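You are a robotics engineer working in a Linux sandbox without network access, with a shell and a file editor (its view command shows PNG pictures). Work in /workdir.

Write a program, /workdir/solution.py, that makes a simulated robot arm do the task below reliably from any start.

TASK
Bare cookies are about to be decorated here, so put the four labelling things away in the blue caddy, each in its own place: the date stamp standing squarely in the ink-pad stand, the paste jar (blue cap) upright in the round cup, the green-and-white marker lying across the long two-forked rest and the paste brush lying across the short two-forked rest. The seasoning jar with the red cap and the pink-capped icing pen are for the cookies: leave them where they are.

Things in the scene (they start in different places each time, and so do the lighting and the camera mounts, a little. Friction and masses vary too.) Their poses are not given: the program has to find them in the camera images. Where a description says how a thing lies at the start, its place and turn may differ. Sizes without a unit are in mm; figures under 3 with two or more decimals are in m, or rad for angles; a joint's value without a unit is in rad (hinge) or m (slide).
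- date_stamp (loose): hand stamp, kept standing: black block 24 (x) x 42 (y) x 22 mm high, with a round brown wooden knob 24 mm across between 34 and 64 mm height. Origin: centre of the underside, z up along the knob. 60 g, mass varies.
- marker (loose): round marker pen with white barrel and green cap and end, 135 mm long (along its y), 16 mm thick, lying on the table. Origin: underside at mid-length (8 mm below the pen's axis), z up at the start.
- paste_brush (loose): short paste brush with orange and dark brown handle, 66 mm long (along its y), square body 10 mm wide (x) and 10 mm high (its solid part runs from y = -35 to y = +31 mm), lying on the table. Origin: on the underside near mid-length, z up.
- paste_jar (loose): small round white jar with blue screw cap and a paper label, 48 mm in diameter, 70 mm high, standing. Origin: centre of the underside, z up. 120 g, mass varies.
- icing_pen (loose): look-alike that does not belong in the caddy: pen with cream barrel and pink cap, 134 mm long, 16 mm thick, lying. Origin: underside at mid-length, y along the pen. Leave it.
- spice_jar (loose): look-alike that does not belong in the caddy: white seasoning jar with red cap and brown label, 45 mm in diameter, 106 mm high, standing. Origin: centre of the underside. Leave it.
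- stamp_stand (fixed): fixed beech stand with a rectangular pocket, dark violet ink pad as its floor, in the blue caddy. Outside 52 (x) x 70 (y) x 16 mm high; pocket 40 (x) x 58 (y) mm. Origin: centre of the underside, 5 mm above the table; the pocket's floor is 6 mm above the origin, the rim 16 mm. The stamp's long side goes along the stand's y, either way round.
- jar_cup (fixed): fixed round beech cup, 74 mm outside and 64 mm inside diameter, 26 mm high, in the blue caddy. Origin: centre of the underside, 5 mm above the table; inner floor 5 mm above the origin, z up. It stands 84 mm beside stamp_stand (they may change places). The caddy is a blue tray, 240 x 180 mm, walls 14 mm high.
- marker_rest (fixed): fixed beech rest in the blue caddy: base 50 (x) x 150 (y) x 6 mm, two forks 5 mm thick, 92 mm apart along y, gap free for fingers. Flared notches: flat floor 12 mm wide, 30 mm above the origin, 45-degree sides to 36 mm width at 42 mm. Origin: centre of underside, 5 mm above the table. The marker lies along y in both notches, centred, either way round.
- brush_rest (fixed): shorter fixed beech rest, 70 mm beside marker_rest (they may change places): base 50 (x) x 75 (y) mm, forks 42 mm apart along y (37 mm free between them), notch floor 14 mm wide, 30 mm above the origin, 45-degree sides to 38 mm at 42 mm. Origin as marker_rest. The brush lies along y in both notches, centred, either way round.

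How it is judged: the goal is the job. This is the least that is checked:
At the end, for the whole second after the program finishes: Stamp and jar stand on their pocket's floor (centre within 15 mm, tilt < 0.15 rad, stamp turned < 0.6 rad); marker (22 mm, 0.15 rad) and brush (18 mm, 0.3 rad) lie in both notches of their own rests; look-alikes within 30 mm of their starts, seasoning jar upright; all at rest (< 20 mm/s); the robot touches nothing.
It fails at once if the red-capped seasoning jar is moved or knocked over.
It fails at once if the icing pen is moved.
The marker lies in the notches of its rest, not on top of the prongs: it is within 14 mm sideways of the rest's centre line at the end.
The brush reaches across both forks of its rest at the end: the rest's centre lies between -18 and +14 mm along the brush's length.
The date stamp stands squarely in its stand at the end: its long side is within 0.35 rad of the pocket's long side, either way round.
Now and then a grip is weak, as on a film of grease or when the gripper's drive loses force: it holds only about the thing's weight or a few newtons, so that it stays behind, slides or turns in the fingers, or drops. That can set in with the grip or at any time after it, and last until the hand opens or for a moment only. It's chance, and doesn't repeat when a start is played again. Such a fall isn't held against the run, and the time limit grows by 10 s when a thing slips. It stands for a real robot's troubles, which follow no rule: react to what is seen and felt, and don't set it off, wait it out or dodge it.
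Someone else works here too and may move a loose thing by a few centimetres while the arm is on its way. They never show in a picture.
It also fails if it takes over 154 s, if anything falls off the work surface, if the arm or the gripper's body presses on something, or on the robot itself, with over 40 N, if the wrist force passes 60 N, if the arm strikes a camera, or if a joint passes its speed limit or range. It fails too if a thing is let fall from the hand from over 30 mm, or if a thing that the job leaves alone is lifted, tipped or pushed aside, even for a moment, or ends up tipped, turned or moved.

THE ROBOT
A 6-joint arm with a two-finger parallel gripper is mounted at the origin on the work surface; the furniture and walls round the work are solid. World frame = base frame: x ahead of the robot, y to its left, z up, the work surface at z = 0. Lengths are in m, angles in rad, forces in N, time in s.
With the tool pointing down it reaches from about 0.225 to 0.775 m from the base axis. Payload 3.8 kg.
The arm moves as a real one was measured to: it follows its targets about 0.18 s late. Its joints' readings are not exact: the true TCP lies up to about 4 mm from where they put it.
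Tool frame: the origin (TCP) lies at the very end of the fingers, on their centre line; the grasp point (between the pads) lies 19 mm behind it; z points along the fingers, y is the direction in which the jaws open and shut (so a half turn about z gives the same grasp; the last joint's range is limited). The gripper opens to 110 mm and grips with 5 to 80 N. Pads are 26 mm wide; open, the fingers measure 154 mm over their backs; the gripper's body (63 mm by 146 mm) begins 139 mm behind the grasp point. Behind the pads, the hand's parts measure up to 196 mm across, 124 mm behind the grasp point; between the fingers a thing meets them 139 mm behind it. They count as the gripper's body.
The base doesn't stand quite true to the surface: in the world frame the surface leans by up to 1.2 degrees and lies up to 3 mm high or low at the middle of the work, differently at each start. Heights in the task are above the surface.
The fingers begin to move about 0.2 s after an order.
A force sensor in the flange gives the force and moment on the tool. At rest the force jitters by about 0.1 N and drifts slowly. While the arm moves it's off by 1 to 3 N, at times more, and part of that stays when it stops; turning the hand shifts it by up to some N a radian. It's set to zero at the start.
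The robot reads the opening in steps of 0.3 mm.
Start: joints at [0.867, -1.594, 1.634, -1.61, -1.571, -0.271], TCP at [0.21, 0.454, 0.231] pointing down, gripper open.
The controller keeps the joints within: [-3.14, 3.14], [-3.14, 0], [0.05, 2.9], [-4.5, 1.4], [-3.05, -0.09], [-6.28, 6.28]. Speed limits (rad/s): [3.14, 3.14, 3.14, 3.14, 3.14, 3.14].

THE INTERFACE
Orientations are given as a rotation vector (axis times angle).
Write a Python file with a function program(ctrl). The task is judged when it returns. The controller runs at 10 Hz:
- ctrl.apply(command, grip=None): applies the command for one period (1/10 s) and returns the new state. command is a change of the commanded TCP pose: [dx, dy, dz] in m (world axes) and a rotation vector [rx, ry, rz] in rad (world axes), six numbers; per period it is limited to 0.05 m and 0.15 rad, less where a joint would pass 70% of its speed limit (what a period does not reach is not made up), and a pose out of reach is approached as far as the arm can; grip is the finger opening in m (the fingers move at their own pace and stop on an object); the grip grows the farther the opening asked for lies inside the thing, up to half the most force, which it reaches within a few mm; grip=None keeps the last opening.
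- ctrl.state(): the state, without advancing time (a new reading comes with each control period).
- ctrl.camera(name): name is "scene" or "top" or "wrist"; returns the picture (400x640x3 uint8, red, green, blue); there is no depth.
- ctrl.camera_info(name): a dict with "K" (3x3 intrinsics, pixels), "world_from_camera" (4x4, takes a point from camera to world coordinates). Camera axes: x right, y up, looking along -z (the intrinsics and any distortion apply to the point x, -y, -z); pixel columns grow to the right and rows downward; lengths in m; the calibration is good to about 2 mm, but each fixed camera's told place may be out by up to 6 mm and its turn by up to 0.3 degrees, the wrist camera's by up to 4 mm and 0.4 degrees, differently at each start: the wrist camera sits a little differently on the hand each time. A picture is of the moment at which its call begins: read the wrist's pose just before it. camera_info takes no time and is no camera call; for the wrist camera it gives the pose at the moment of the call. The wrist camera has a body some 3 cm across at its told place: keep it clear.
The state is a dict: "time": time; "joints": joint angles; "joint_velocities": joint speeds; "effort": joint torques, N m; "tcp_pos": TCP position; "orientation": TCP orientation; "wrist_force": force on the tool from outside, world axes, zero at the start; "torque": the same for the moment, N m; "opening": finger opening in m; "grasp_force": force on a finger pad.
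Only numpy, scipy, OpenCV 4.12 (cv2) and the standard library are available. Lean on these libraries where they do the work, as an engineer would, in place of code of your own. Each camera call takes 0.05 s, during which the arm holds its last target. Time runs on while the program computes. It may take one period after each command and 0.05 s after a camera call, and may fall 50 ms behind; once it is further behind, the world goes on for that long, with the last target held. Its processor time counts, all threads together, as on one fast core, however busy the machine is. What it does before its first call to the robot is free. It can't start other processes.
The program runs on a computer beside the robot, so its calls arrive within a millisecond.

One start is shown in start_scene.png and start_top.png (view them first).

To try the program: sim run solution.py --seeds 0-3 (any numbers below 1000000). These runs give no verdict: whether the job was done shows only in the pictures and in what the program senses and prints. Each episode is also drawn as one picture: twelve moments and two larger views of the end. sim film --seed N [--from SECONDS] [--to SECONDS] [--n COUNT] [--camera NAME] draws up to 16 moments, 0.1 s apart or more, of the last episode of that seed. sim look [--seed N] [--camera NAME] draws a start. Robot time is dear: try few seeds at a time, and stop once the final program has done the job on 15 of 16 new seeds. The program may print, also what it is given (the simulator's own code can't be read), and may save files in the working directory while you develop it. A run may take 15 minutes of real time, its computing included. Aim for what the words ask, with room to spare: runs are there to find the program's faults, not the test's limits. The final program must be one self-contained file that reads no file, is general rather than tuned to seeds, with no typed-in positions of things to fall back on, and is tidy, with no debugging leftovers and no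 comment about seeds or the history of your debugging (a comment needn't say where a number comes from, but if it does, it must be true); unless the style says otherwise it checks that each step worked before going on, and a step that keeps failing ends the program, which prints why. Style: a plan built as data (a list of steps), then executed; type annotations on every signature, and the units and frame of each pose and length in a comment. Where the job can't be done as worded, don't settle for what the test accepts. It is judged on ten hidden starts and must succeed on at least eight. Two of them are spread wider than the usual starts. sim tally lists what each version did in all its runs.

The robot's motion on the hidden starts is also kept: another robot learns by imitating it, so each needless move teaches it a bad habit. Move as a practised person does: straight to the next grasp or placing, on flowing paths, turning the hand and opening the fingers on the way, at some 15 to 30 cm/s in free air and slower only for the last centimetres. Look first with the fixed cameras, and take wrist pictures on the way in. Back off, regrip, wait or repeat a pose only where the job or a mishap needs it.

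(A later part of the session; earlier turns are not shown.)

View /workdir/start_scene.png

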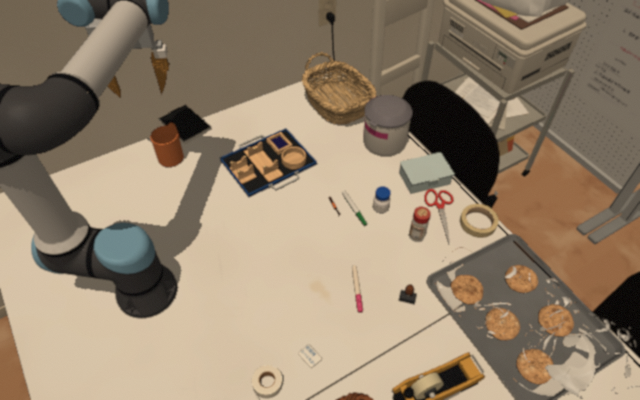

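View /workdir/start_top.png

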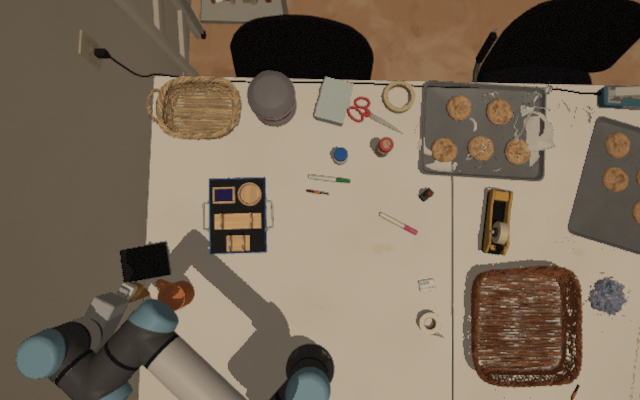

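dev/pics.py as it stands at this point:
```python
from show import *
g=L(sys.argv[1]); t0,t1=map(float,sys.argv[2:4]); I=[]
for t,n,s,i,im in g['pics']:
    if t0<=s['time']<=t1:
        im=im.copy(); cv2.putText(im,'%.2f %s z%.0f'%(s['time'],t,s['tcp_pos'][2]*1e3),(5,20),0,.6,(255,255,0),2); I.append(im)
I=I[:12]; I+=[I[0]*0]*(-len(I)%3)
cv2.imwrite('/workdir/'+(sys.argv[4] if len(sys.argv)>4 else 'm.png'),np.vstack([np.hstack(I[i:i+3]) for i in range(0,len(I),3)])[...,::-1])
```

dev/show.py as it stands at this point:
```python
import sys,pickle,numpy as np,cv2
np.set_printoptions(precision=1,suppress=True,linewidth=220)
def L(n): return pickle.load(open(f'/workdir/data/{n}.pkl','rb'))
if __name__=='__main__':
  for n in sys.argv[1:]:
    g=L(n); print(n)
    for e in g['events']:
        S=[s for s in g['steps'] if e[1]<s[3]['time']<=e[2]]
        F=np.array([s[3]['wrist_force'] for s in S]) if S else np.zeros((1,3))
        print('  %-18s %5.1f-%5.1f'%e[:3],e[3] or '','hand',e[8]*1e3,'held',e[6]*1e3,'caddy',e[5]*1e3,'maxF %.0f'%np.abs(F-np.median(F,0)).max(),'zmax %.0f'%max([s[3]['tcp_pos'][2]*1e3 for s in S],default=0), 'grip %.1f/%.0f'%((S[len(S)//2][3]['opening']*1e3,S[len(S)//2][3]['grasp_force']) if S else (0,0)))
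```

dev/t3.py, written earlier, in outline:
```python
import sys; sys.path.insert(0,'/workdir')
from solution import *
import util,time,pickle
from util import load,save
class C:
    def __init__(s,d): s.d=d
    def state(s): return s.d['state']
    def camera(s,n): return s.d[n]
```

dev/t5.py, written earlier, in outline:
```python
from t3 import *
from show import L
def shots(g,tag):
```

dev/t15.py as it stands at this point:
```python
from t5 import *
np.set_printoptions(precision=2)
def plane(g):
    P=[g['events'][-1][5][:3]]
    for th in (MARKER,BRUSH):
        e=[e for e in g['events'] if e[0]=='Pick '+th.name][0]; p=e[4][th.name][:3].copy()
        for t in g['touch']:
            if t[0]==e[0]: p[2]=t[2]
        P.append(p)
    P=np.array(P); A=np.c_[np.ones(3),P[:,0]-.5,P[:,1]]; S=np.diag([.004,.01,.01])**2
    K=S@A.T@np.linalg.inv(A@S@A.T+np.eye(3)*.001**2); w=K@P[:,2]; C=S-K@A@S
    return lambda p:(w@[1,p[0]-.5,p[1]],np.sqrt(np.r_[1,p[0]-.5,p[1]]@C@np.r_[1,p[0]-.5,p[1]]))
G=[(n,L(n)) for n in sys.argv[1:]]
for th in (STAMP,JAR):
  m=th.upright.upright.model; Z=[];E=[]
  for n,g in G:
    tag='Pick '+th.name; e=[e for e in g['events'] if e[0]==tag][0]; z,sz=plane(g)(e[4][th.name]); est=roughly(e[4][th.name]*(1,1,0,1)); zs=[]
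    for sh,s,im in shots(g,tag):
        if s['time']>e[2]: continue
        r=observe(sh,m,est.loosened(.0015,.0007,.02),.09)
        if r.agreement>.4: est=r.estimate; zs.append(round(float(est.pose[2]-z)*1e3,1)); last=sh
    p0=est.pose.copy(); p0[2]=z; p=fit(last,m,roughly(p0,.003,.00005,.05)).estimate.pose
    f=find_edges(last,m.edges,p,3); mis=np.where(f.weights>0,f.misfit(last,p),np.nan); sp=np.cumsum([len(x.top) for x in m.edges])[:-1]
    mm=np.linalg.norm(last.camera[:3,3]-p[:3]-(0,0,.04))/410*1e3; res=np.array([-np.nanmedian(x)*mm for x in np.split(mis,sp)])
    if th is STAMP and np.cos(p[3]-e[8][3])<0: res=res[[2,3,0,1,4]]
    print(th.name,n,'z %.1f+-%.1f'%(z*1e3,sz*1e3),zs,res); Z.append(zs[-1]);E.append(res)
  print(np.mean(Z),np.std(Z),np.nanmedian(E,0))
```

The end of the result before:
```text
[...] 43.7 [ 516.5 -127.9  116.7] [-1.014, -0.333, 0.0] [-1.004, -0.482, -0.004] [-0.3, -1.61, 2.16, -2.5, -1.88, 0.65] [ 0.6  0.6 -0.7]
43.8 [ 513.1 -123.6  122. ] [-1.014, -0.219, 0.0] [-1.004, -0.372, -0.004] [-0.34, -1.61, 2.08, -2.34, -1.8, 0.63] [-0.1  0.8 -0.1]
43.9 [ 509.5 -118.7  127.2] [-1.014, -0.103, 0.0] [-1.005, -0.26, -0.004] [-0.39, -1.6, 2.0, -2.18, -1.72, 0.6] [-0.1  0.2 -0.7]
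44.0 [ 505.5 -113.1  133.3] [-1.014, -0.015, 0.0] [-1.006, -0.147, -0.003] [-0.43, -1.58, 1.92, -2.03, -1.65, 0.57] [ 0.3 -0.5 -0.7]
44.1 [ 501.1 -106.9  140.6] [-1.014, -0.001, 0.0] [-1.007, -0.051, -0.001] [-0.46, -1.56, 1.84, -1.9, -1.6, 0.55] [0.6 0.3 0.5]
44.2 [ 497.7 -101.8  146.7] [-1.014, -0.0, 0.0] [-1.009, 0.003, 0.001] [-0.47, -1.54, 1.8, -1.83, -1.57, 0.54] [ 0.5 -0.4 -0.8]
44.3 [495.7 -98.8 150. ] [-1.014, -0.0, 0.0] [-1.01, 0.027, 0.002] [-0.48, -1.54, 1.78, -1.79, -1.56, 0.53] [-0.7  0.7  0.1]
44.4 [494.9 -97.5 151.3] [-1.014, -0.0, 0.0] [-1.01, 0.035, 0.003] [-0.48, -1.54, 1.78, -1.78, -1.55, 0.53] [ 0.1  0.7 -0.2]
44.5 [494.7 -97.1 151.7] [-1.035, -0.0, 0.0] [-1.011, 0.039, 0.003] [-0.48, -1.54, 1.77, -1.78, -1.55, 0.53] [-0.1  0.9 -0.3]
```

```bash
cd /workdir/dev && python3 pics.py d_1646s 45 50.3 m.png; python3 pics.py d_1646s 7 26 m2.png; python3 - <<'E'
from show import *
for n in ('d_1646s','d_8144s'):
    g=L(n); print([(k,p[0].split()[0],round(p[2]['time'],1)) for k,p in enumerate(g['pics'])])
E
```

View /workdir/m.png

View /workdir/m2.png

```text
[(0, 'Survey', 0.0), (1, 'Survey', 0.1), (2, 'Survey', 0.1), (3, 'Pick', 3.2), (4, 'Pick', 3.5), (5, 'Pick', 3.8), (6, 'Pick', 4.2), (7, 'Place', 5.0), (8, 'Place', 5.4), (9, 'Place', 6.3), (10, 'Place', 6.7), (11, 'Place', 7.0), (12, 'Find', 7.8), (13, 'Find', 8.7), (14, 'Pick', 8.9), (15, 'Pick', 9.2), (16, 'Pick', 9.5), (17, 'Pick', 9.9), (18, 'Pick', 10.2), (19, 'Pick', 10.6), (20, 'Find', 12.2), (21, 'Find', 13.4), (22, 'Pick', 13.8), (23, 'Pick', 14.1), (24, 'Pick', 14.4), (25, 'Pick', 14.8), (26, 'Pick', 15.2), (27, 'Pick', 15.5), (28, 'Pick', 15.8), (29, 'Pick', 16.2), (30, 'Pick', 17.1), (31, 'Pick', 17.4), (32, 'Pick', 17.8), (33, 'Pick', 18.1), (34, 'Pick', 18.4), (35, 'Pick', 18.8), (36, 'Pick', 19.1), (37, 'Pick', 19.5), (38, 'Pick', 19.9), (39, 'Pick', 20.2), (40, 'Pick', 20.6), (41, 'Pick', 21.2), (42, 'Pick', 21.6), (43, 'Pick', 21.9), (44, 'Pick', 22.2), (45, 'Pick', 23.1), (46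, 'Pick', 23.4), (47, 'Pick', 23.8), (48, 'Pick', 24.1), (49, 'Pick', 24.5), (50, 'Find', 30.4), (51, 'Find', 32.0), (52, 'Pick', 32.1), (53, 'Pick', 32.5), (54, 'Pick', 32.9), (55, 'Pick', 33.2), (56, 'Pick', 33.5), (57, 'Place', 35.3), (58, 'Place', 35.6), (59, 'Place', 36.8), (60, 'Place', 37.1), (61, 'Place', 37.5), (62, 'Place', 37.9), (63, 'Place', 38.2), (64, 'Place', 39.0), (65, 'Pick', 40.7), (66, 'Pick', 41.0), (67, 'Pick', 41.4), (68, 'Pick', 41.8), (69, 'Pick', 42.1), (70, 'Place', 43.0), (71, 'Place', 43.3), (72, 'Place', 44.1), (73, 'Place', 44.5), (74, 'Place', 44.9), (75, 'Find', 45.5), (76, 'Find', 46.6), (77, 'Pick', 47.0), (78, 'Pick', 47.3), (79, 'Pick', 47.7), (80, 'Pick', 48.0), (81, 'Pick', 48.4), (82, 'Pick', 48.7), (83, 'Place', 49.6), (84, 'Place', 49.9), (85, 'Place', 50.3)]
[(0, 'Survey', 0.0), (1, 'Survey', 0.1), (2, 'Survey', 0.1), (3, 'Pick', 2.3), (4, 'Pick', 2.6), (5, 'Pick', 3.0), (6, 'Pick', 3.3), (7, 'Pick', 3.7), (8, 'Place', 4.5), (9, 'Place', 4.9), (10, 'Place', 5.7), (11, 'Place', 6.1), (12, 'Place', 6.4), (13, 'Place', 6.8), (14, 'Find', 7.4), (15, 'Find', 8.4), (16, 'Pick', 8.6), (17, 'Pick', 8.9), (18, 'Pick', 9.3), (19, 'Pick', 9.7), (20, 'Pick', 10.0), (21, 'Pick', 10.3), (22, 'Pick', 10.7), (23, 'Pick', 11.1), (24, 'Find', 16.0), (25, 'Find', 17.8), (26, 'Pick', 17.9), (27, 'Pick', 18.2), (28, 'Pick', 18.6), (29, 'Pick', 18.9), (30, 'Pick', 19.3), (31, 'Pick', 19.6), (32, 'Place', 20.3), (33, 'Place', 20.6), (34, 'Place', 21.4), (35, 'Place', 21.8), (36, 'Place', 22.1), (37, 'Place', 22.4), (38, 'Place', 22.8), (39, 'Place', 23.6), (40, 'Pick', 26.0), (41, 'Pick', 26.4), (42, 'Pick', 26.7), (43, 'Pick', 27.1), (44, 'Pick', 27.4), (45, 'Place', 28.4), (46, 'Place', 28.7), (47, 'Find', 29.4), (48, 'Find', 30.4), (49, 'Pick', 30.6), (50, 'Pick', 30.9), (51, 'Pick', 31.2), (52, 'Pick', 31.6), (53, 'Pick', 31.9), (54, 'Place', 32.6), (55, 'Place', 33.0), (56, 'Find', 34.4), (57, 'Find', 35.5), (58, 'Pick', 35.6), (59, 'Pick',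 36.0), (60, 'Pick', 36.3), (61, 'Pick', 36.6), (62, 'Pick', 37.0), (63, 'Pick', 37.4), (64, 'Pick', 37.7), (65, 'Pick', 38.0), (66, 'Pick', 38.4), (67, 'Find', 42.8), (68, 'Find', 44.4), (69, 'Pick', 44.5), (70, 'Pick', 44.9), (71, 'Pick', 45.2), (72, 'Pick', 45.6), (73, 'Pick', 46.0), (74, 'Pick', 46.3), (75, 'Pick', 46.6), (76, 'Pick', 47.0), (77, 'Place', 48.0), (78, 'Place', 48.4), (79, 'Find', 49.5), (80, 'Pick', 49.7), (81, 'Place', 50.4), (82, 'Place', 50.7), (83, 'Place', 51.9), (84, 'Place', 52.2), (85, 'Place', 52.5)]
```

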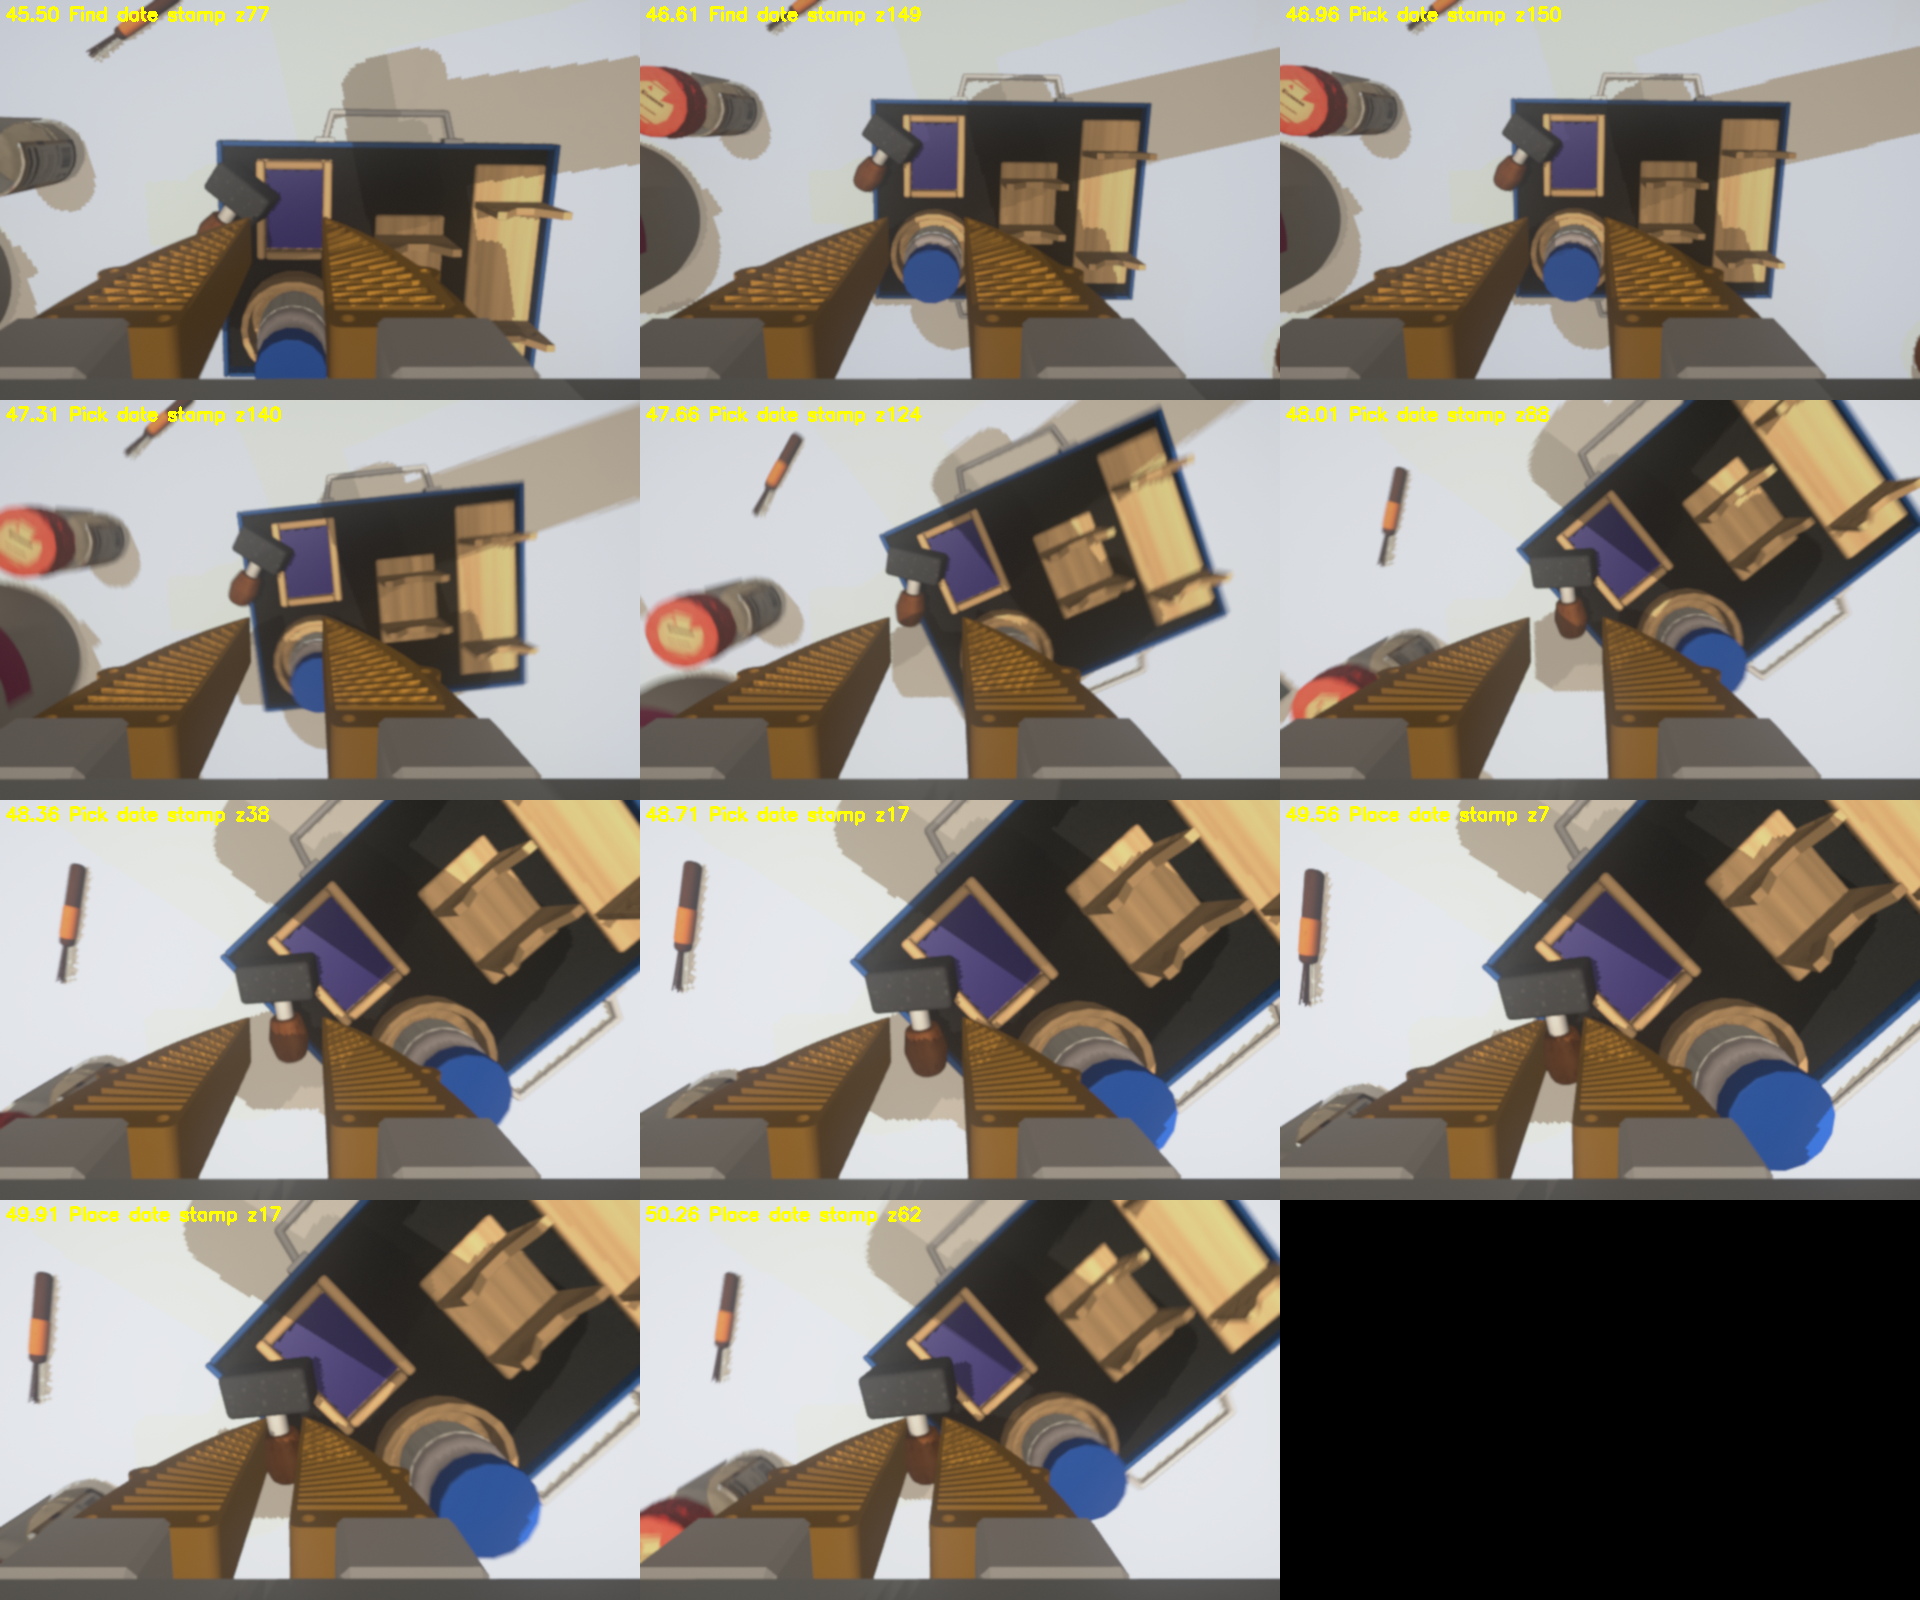

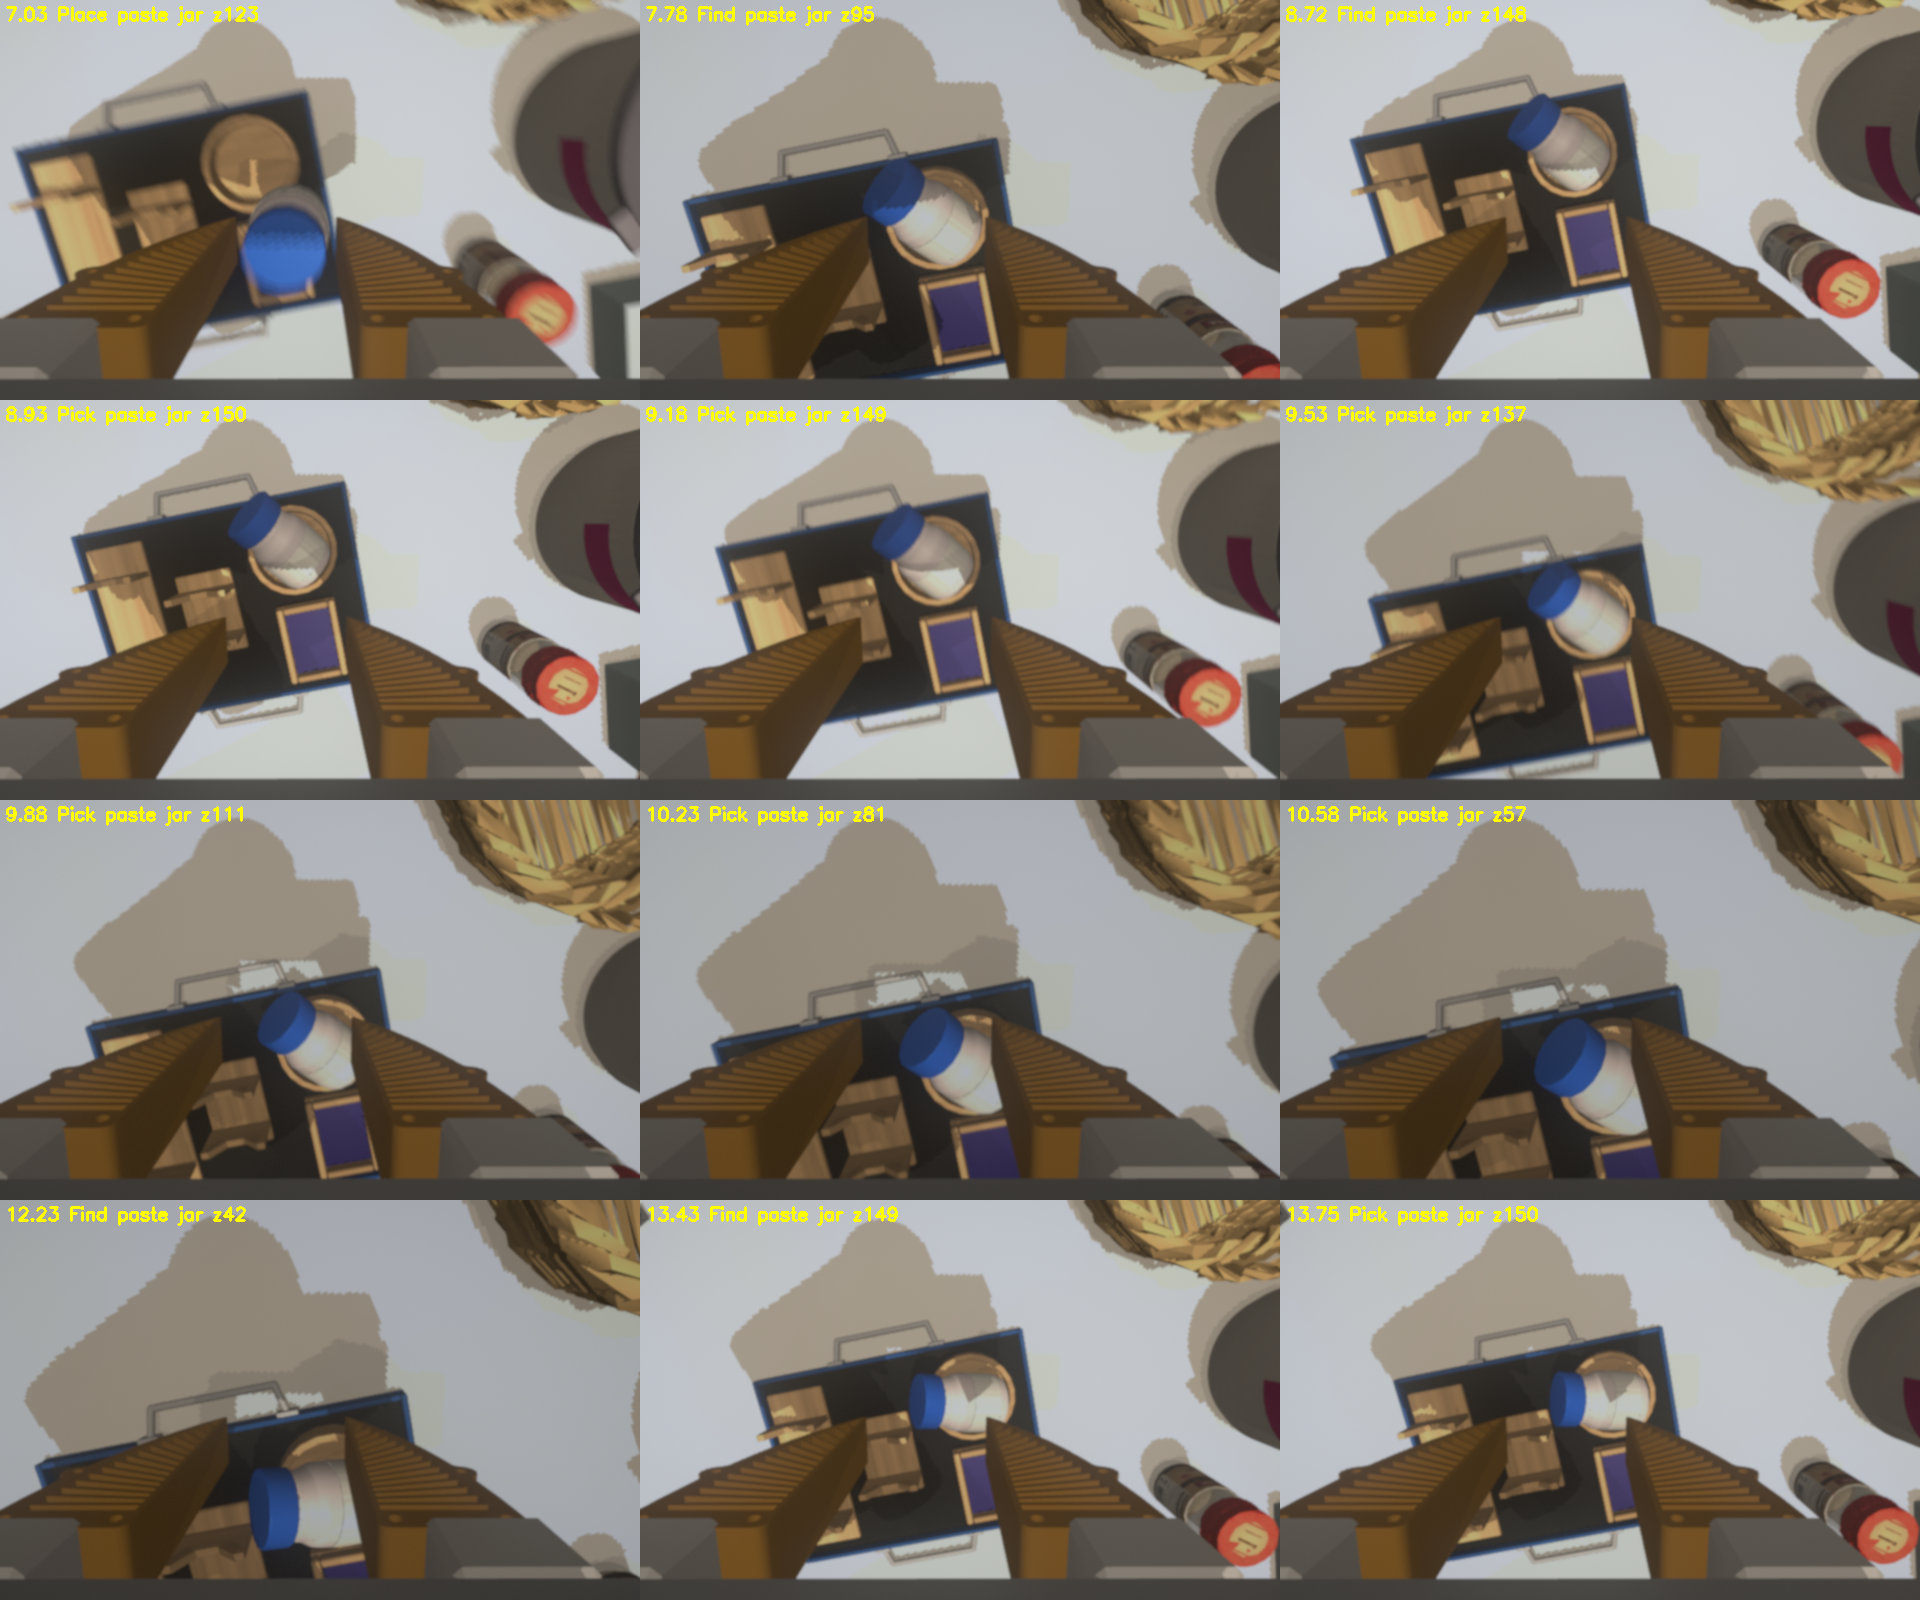

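```bash
cd /workdir/dev && sed -i 's/th.upright.upright.model/th.upright.model/' t*.py && cat > t16.py <<'E'
from t3 import *
from show import L
from t5 import draw
np.set_printoptions(precision=0)
def setup(n):
    g=L(n); d={}
    for t,nm,s,i,im in g['pics'][:3]: d[nm]=im; d[nm+'_info']=i; d['state']=s
    j=Job(Arm(C(d))); Survey().run(j); return g,j
def shot(g,j,k):
    t,n,s,i,im=g['pics'][k]; j.arm.ctrl=C(dict(state=s,wrist=im,wrist_info=i)); return j.arm.wrist_shot(),im,s
CASES=[('d_8144s',JAR,(.54,.385),[14,15,17,18,19,20,21,22]),('d_8144s',STAMP,(.5,-.1),[56,57,59,60,61,62,64,65]),
 ('d_1646s',JAR,(.57,.22),[12,13,16,17,21,23,25,27]),('d_1646s',STAMP,(.56,.14),[75,76,78,79,80,81]),
 ('d_8144s',JAR,(.72,.13),[25,27]),('d_8144s',STAMP,(.42,-.2),[48,50,68,70]),('d_8144s',JAR,(.54,.385),[39,40]),('d_1646s',JAR,(.57,.22),[76,77])]
if __name__=='__main__':
  I=[]
  for n,th,xy,ks in CASES:
    g,j=setup(n)
    for k in ks:
        sh,im,s=shot(g,j,k); pose=np.r_[xy,0,0]
        hs=j.caddy.pose[2]+np.array([.003,.018,.036]) if j.is_by_caddy(pose[None,:2])[0] else [0]
        out=[]
        for st in (th.upright,th.fallen):
            r=max((observe(sh,st.model,roughly(np.r_[xy,z,0],.004),.2) for z in hs),key=lambda r:r.agreement); out.append(r)
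        print(n,th.name,k,*['| %.2f v%.2f sc%.2f %s'%(r.agreement,r.in_view,score(sh,st.model.patches,r.estimate.pose),r.estimate.pose*(1e3,1e3,1e3,57.3)) for r,st in zip(out,(th.upright,th.fallen))])
        if len(I)<30:
            p=out[1].estimate.pose; I.append(draw(sh,im,th.fallen.model,p,sh.pixels(p[:3]+(0,0,.02)),75)[::1,::1])
  I=[cv2.resize(i,(300,300),interpolation=cv2.INTER_AREA) for i in I]; I+=[I[0]*0]*(-len(I)%6)
  save('../m.png',np.vstack([np.hstack(I[i:i+6]) for i in range(0,len(I),6)]))
E
python3 t16.py; python3 t15.py c_0030 c_4721 c_7928 c_8257 c_9286 c_9502 2>&1 | tail -20
```

View /workdir/m.png

```text
d_8144s paste jar 14 | 0.67 v0.72 sc0.48 [528. 417.  19.   0.] | 0.50 v0.62 sc1.00 [503. 437.  25. 311.]
d_8144s paste jar 15 | 0.48 v1.00 sc0.43 [526. 407.  17. -12.] | 0.62 v1.00 sc0.95 [541. 383.  27. 488.]
d_8144s paste jar 17 | 0.35 v1.00 sc0.50 [518. 418.  21.   0.] | 0.62 v1.00 sc1.00 [540. 383.  24. 488.]
d_8144s paste jar 18 | 0.32 v1.00 sc0.49 [521. 422.  19.   0.] | 0.67 v1.00 sc1.00 [541. 384.  33. 487.]
d_8144s paste jar 19 | 0.56 v1.00 sc0.83 [517. 422.   4.   1.] | 0.73 v0.67 sc0.41 [431. 317.  36. 281.]
d_8144s paste jar 20 | 0.44 v1.00 sc0.90 [519. 421.   2.  -1.] | 0.44 v0.75 sc0.34 [432. 323.  15. 191.]
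d_8144s paste jar 21 | 1.00 v1.00 sc0.97 [515. 421.  -1.  11.] | 0.75 v1.00 sc0.48 [412. 332.  35. 274.]
d_8144s paste jar 22 | 0.82 v1.00 sc0.96 [511. 421.  -0.   0.] | 0.75 v1.00 sc0.84 [452. 327.  17. 278.]
d_8144s date stamp 56 | 0.46 v0.73 sc0.52 [456. -27.  -1. 181.] | 0.31 v0.93 sc0.67 [444. -20.   0. 274.]
d_8144s date stamp 57 | 0.28 v1.00 sc0.44 [ 641. -173.    1.   58.] | 1.00 v1.00 sc0.99 [ 513. -133.   -6.  309.]
d_8144s date stamp 59 | 0.33 v1.00 sc0.49 [ 652. -177.    1.   47.] | 1.00 v1.00 sc0.99 [ 513. -132.   -6.  309.]
d_8144s date stamp 60 | 0.33 v1.00 sc0.39 [ 643. -174.    6.   64.] | 1.00 v1.00 sc1.00 [ 512. -132.   -5.  309.]
d_8144s date stamp 61 | 0.31 v1.00 sc0.40 [458. -30.  -1. 148.] | 0.36 v0.77 sc0.66 [447. -40.   1.  88.]
d_8144s date stamp 62 | 0.38 v1.00 sc0.44 [ 537. -142.    4.   21.] | 0.95 v1.00 sc0.61 [ 512. -131.   -5.  309.]
d_8144s date stamp 64 | 0.33 v0.80 sc0.51 [ 635. -161.    3.  145.] | 0.95 v1.00 sc0.65 [ 513. -131.   -2.  309.]
d_8144s date stamp 65 | 0.31 v1.00 sc0.43 [ 641. -160.   -4.  175.] | 0.71 v0.86 sc0.90 [ 514. -133.    0.  312.]
d_1646s paste jar 12 | 0.28 v0.97 sc0.81 [557. 257.   3.  -0.] | 0.25 v1.00 sc0.46 [545. 241.  36.  45.]
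d_1646s paste jar 13 | 0.50 v1.00 sc0.54 [564. 244.  21.  -0.] | 0.29 v1.00 sc0.98 [546. 225.  21.  75.]
d_1646s paste jar 16 | 0.40 v1.00 sc0.69 [557. 262.  17. -10.] | 0.42 v1.00 sc0.98 [522. 251.   1.   8.]
d_1646s paste jar 17 | 0.35 v1.00 sc0.86 [557. 257.   4.   0.] | 0.50 v1.00 sc0.67 [532. 255.  15.  -2.]
d_1646s paste jar 21 | 0.32 v1.00 sc0.56 [534. 242.  20.   1.] | 0.67 v1.00 sc1.00 [515. 240.  15. -16.]
d_1646s paste jar 23 | 0.50 v1.00 sc0.60 [549. 236.  20.  -0.] | 0.88 v1.00 sc1.00 [517. 244.  34. -22.]
d_1646s paste jar 25 | 0.33 v1.00 sc0.53 [539. 238.   3.   0.] | 0.83 v1.00 sc0.92 [506. 247.  12. -24.]
d_1646s paste jar 27 | 0.50 v1.00 sc0.33 [568. 225.  24.   0.] | 0.67 v1.00 sc1.00 [518. 246.  32. 329.]
d_1646s date stamp 75 | 0.33 v0.70 sc0.21 [593. 191.   5. 109.] | 0.42 v0.64 sc0.24 [601. 195.   9. 438.]
d_1646s date stamp 76 | 0.56 v1.00 sc0.57 [601. 138.  -1.  42.] | 0.66 v1.00 sc0.75 [592. 129.   8.  37.]
d_1646s date stamp 78 | 0.55 v1.00 sc0.52 [602. 137.  -3.  35.] | 0.66 v1.00 sc0.75 [593. 128.   6.  38.]
d_1646s date stamp 79 | 0.56 v1.00 sc0.58 [603. 137.  -4.  34.] | 0.66 v1.00 sc0.75 [593. 129.   7.  39.]
d_1646s date stamp 80 | 0.56 v1.00 sc0.71 [601. 138.  -1.  43.] | 0.70 v0.43 sc0.55 [717.  50.  21. 321.]
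d_1646s date stamp 81 | 0.45 v1.00 sc0.74 [601. 139.  -4.  40.] | 0.66 v1.00 sc1.00 [592. 130.  11.  40.]
d_8144s paste jar 25 | 1.00 v1.00 sc1.00 [723. 135.  -0.  -1.] | 0.75 v1.00 sc0.62 [530. 264.  -3. 279.]
d_8144s paste jar 27 | 1.00 v1.00 sc1.00 [723. 135.  -0.  -1.] | 0.73 v0.96 sc0.65 [510. 260.  -2. 280.]
d_8144s date stamp 48 | 0.38 v1.00 sc0.44 [445. -41.  -3. 116.] | 0.27 v1.00 sc0.36 [445. -42.   1.  87.]
d_8144s date stamp 50 | 0.97 v1.00 sc0.91 [ 414. -219.   -2.   11.] | 0.27 v1.00 sc0.52 [431. -63.   9.  47.]
d_8144s date stamp 68 | 0.94 v1.00 sc0.98 [ 516. -132.   -1.   33.] | 0.46 v1.00 sc0.63 [ 519. -110.    3.  255.]
d_8144s date stamp 70 | 0.94 v1.00 sc0.98 [ 516. -132.   -2.   33.] | 0.50 v1.00 sc0.67 [ 519. -108.    2.  256.]
d_8144s paste jar 39 | 1.00 v1.00 sc1.00 [541. 385.   8.  -0.] | 0.46 v1.00 sc0.67 [520. 376.  39.  28.]
d_8144s paste jar 40 | 0.00 v0.00 sc0.00 [540. 385.   3.   0.] | 0.25 v0.96 sc0.45 [394. 150.  37.  16.]
d_1646s paste jar 76 | 1.00 v1.00 sc1.00 [569. 219.  10.  -1.] | 0.21 v1.00 sc0.90 [569. 261.   2. 276.]
d_1646s paste jar 77 | 1.00 v1.00 sc1.00 [569. 218.  10.  -1.] | 0.46 v1.00 sc0.50 [569. 255.   1. 277.]
date stamp c_0030 z -2.6+-0.8 [0.6, -2.3, -3.8, -4.1, -3.8] [-0.01 -0.34 -0.03  0.46 -0.08]
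date stamp c_4721 z -0.1+-0.7 [-0.1, -3.4, -4.1, -4.3, -3.9, -3.4] [ 0.24 -0.17 -0.09  0.38 -0.  ]
date stamp c_7928 z -1.0+-0.6 [-3.0, -2.8, -2.4] [-0.28 -0.22  0.03  0.68 -0.02]
date stamp c_8257 z 1.2+-1.4 [-5.7, -5.3, -3.6, -2.2] [-0.46  0.05 -0.01 -0.07 -0.05]
date stamp c_9286 z -0.5+-0.9 [0.1, -2.5, -2.7, -2.3, -2.0] [-0.05 -0.19  0.1   0.67 -0.06]
date stamp c_9502 z -6.2+-0.6 [-8.5, -9.5, -6.8, -4.9, -3.5] [-0.   -0.09  0.09  0.56  0.09]
-2.8833333333333333 0.7033649282003064 [-0.03 -0.18  0.01  0.51 -0.04]
paste jar c_0030 z -1.8+-1.2 [-0.0, 0.9, -0.8, -0.6, -0.5] [-0.02]
paste jar c_4721 z -2.9+-1.9 [0.2, -1.9, -2.8, -2.9, -2.8] [-0.14]
paste jar c_7928 z -0.5+-1.3 [0.3, -2.1, -2.7, -3.1, -3.0] [-0.1]
paste jar c_8257 z -1.3+-0.8 [-0.2, -0.5, -1.8, -1.9] [-0.12]
paste jar c_9286 z -1.2+-2.0 [1.1, -1.4, -2.8, -2.7, -2.6] [-0.23]
paste jar c_9502 z -3.6+-1.8 [2.6, 0.6, 0.6, 1.3] [0.11]
-1.583333333333333 1.5334239103681957 [-0.11]
```

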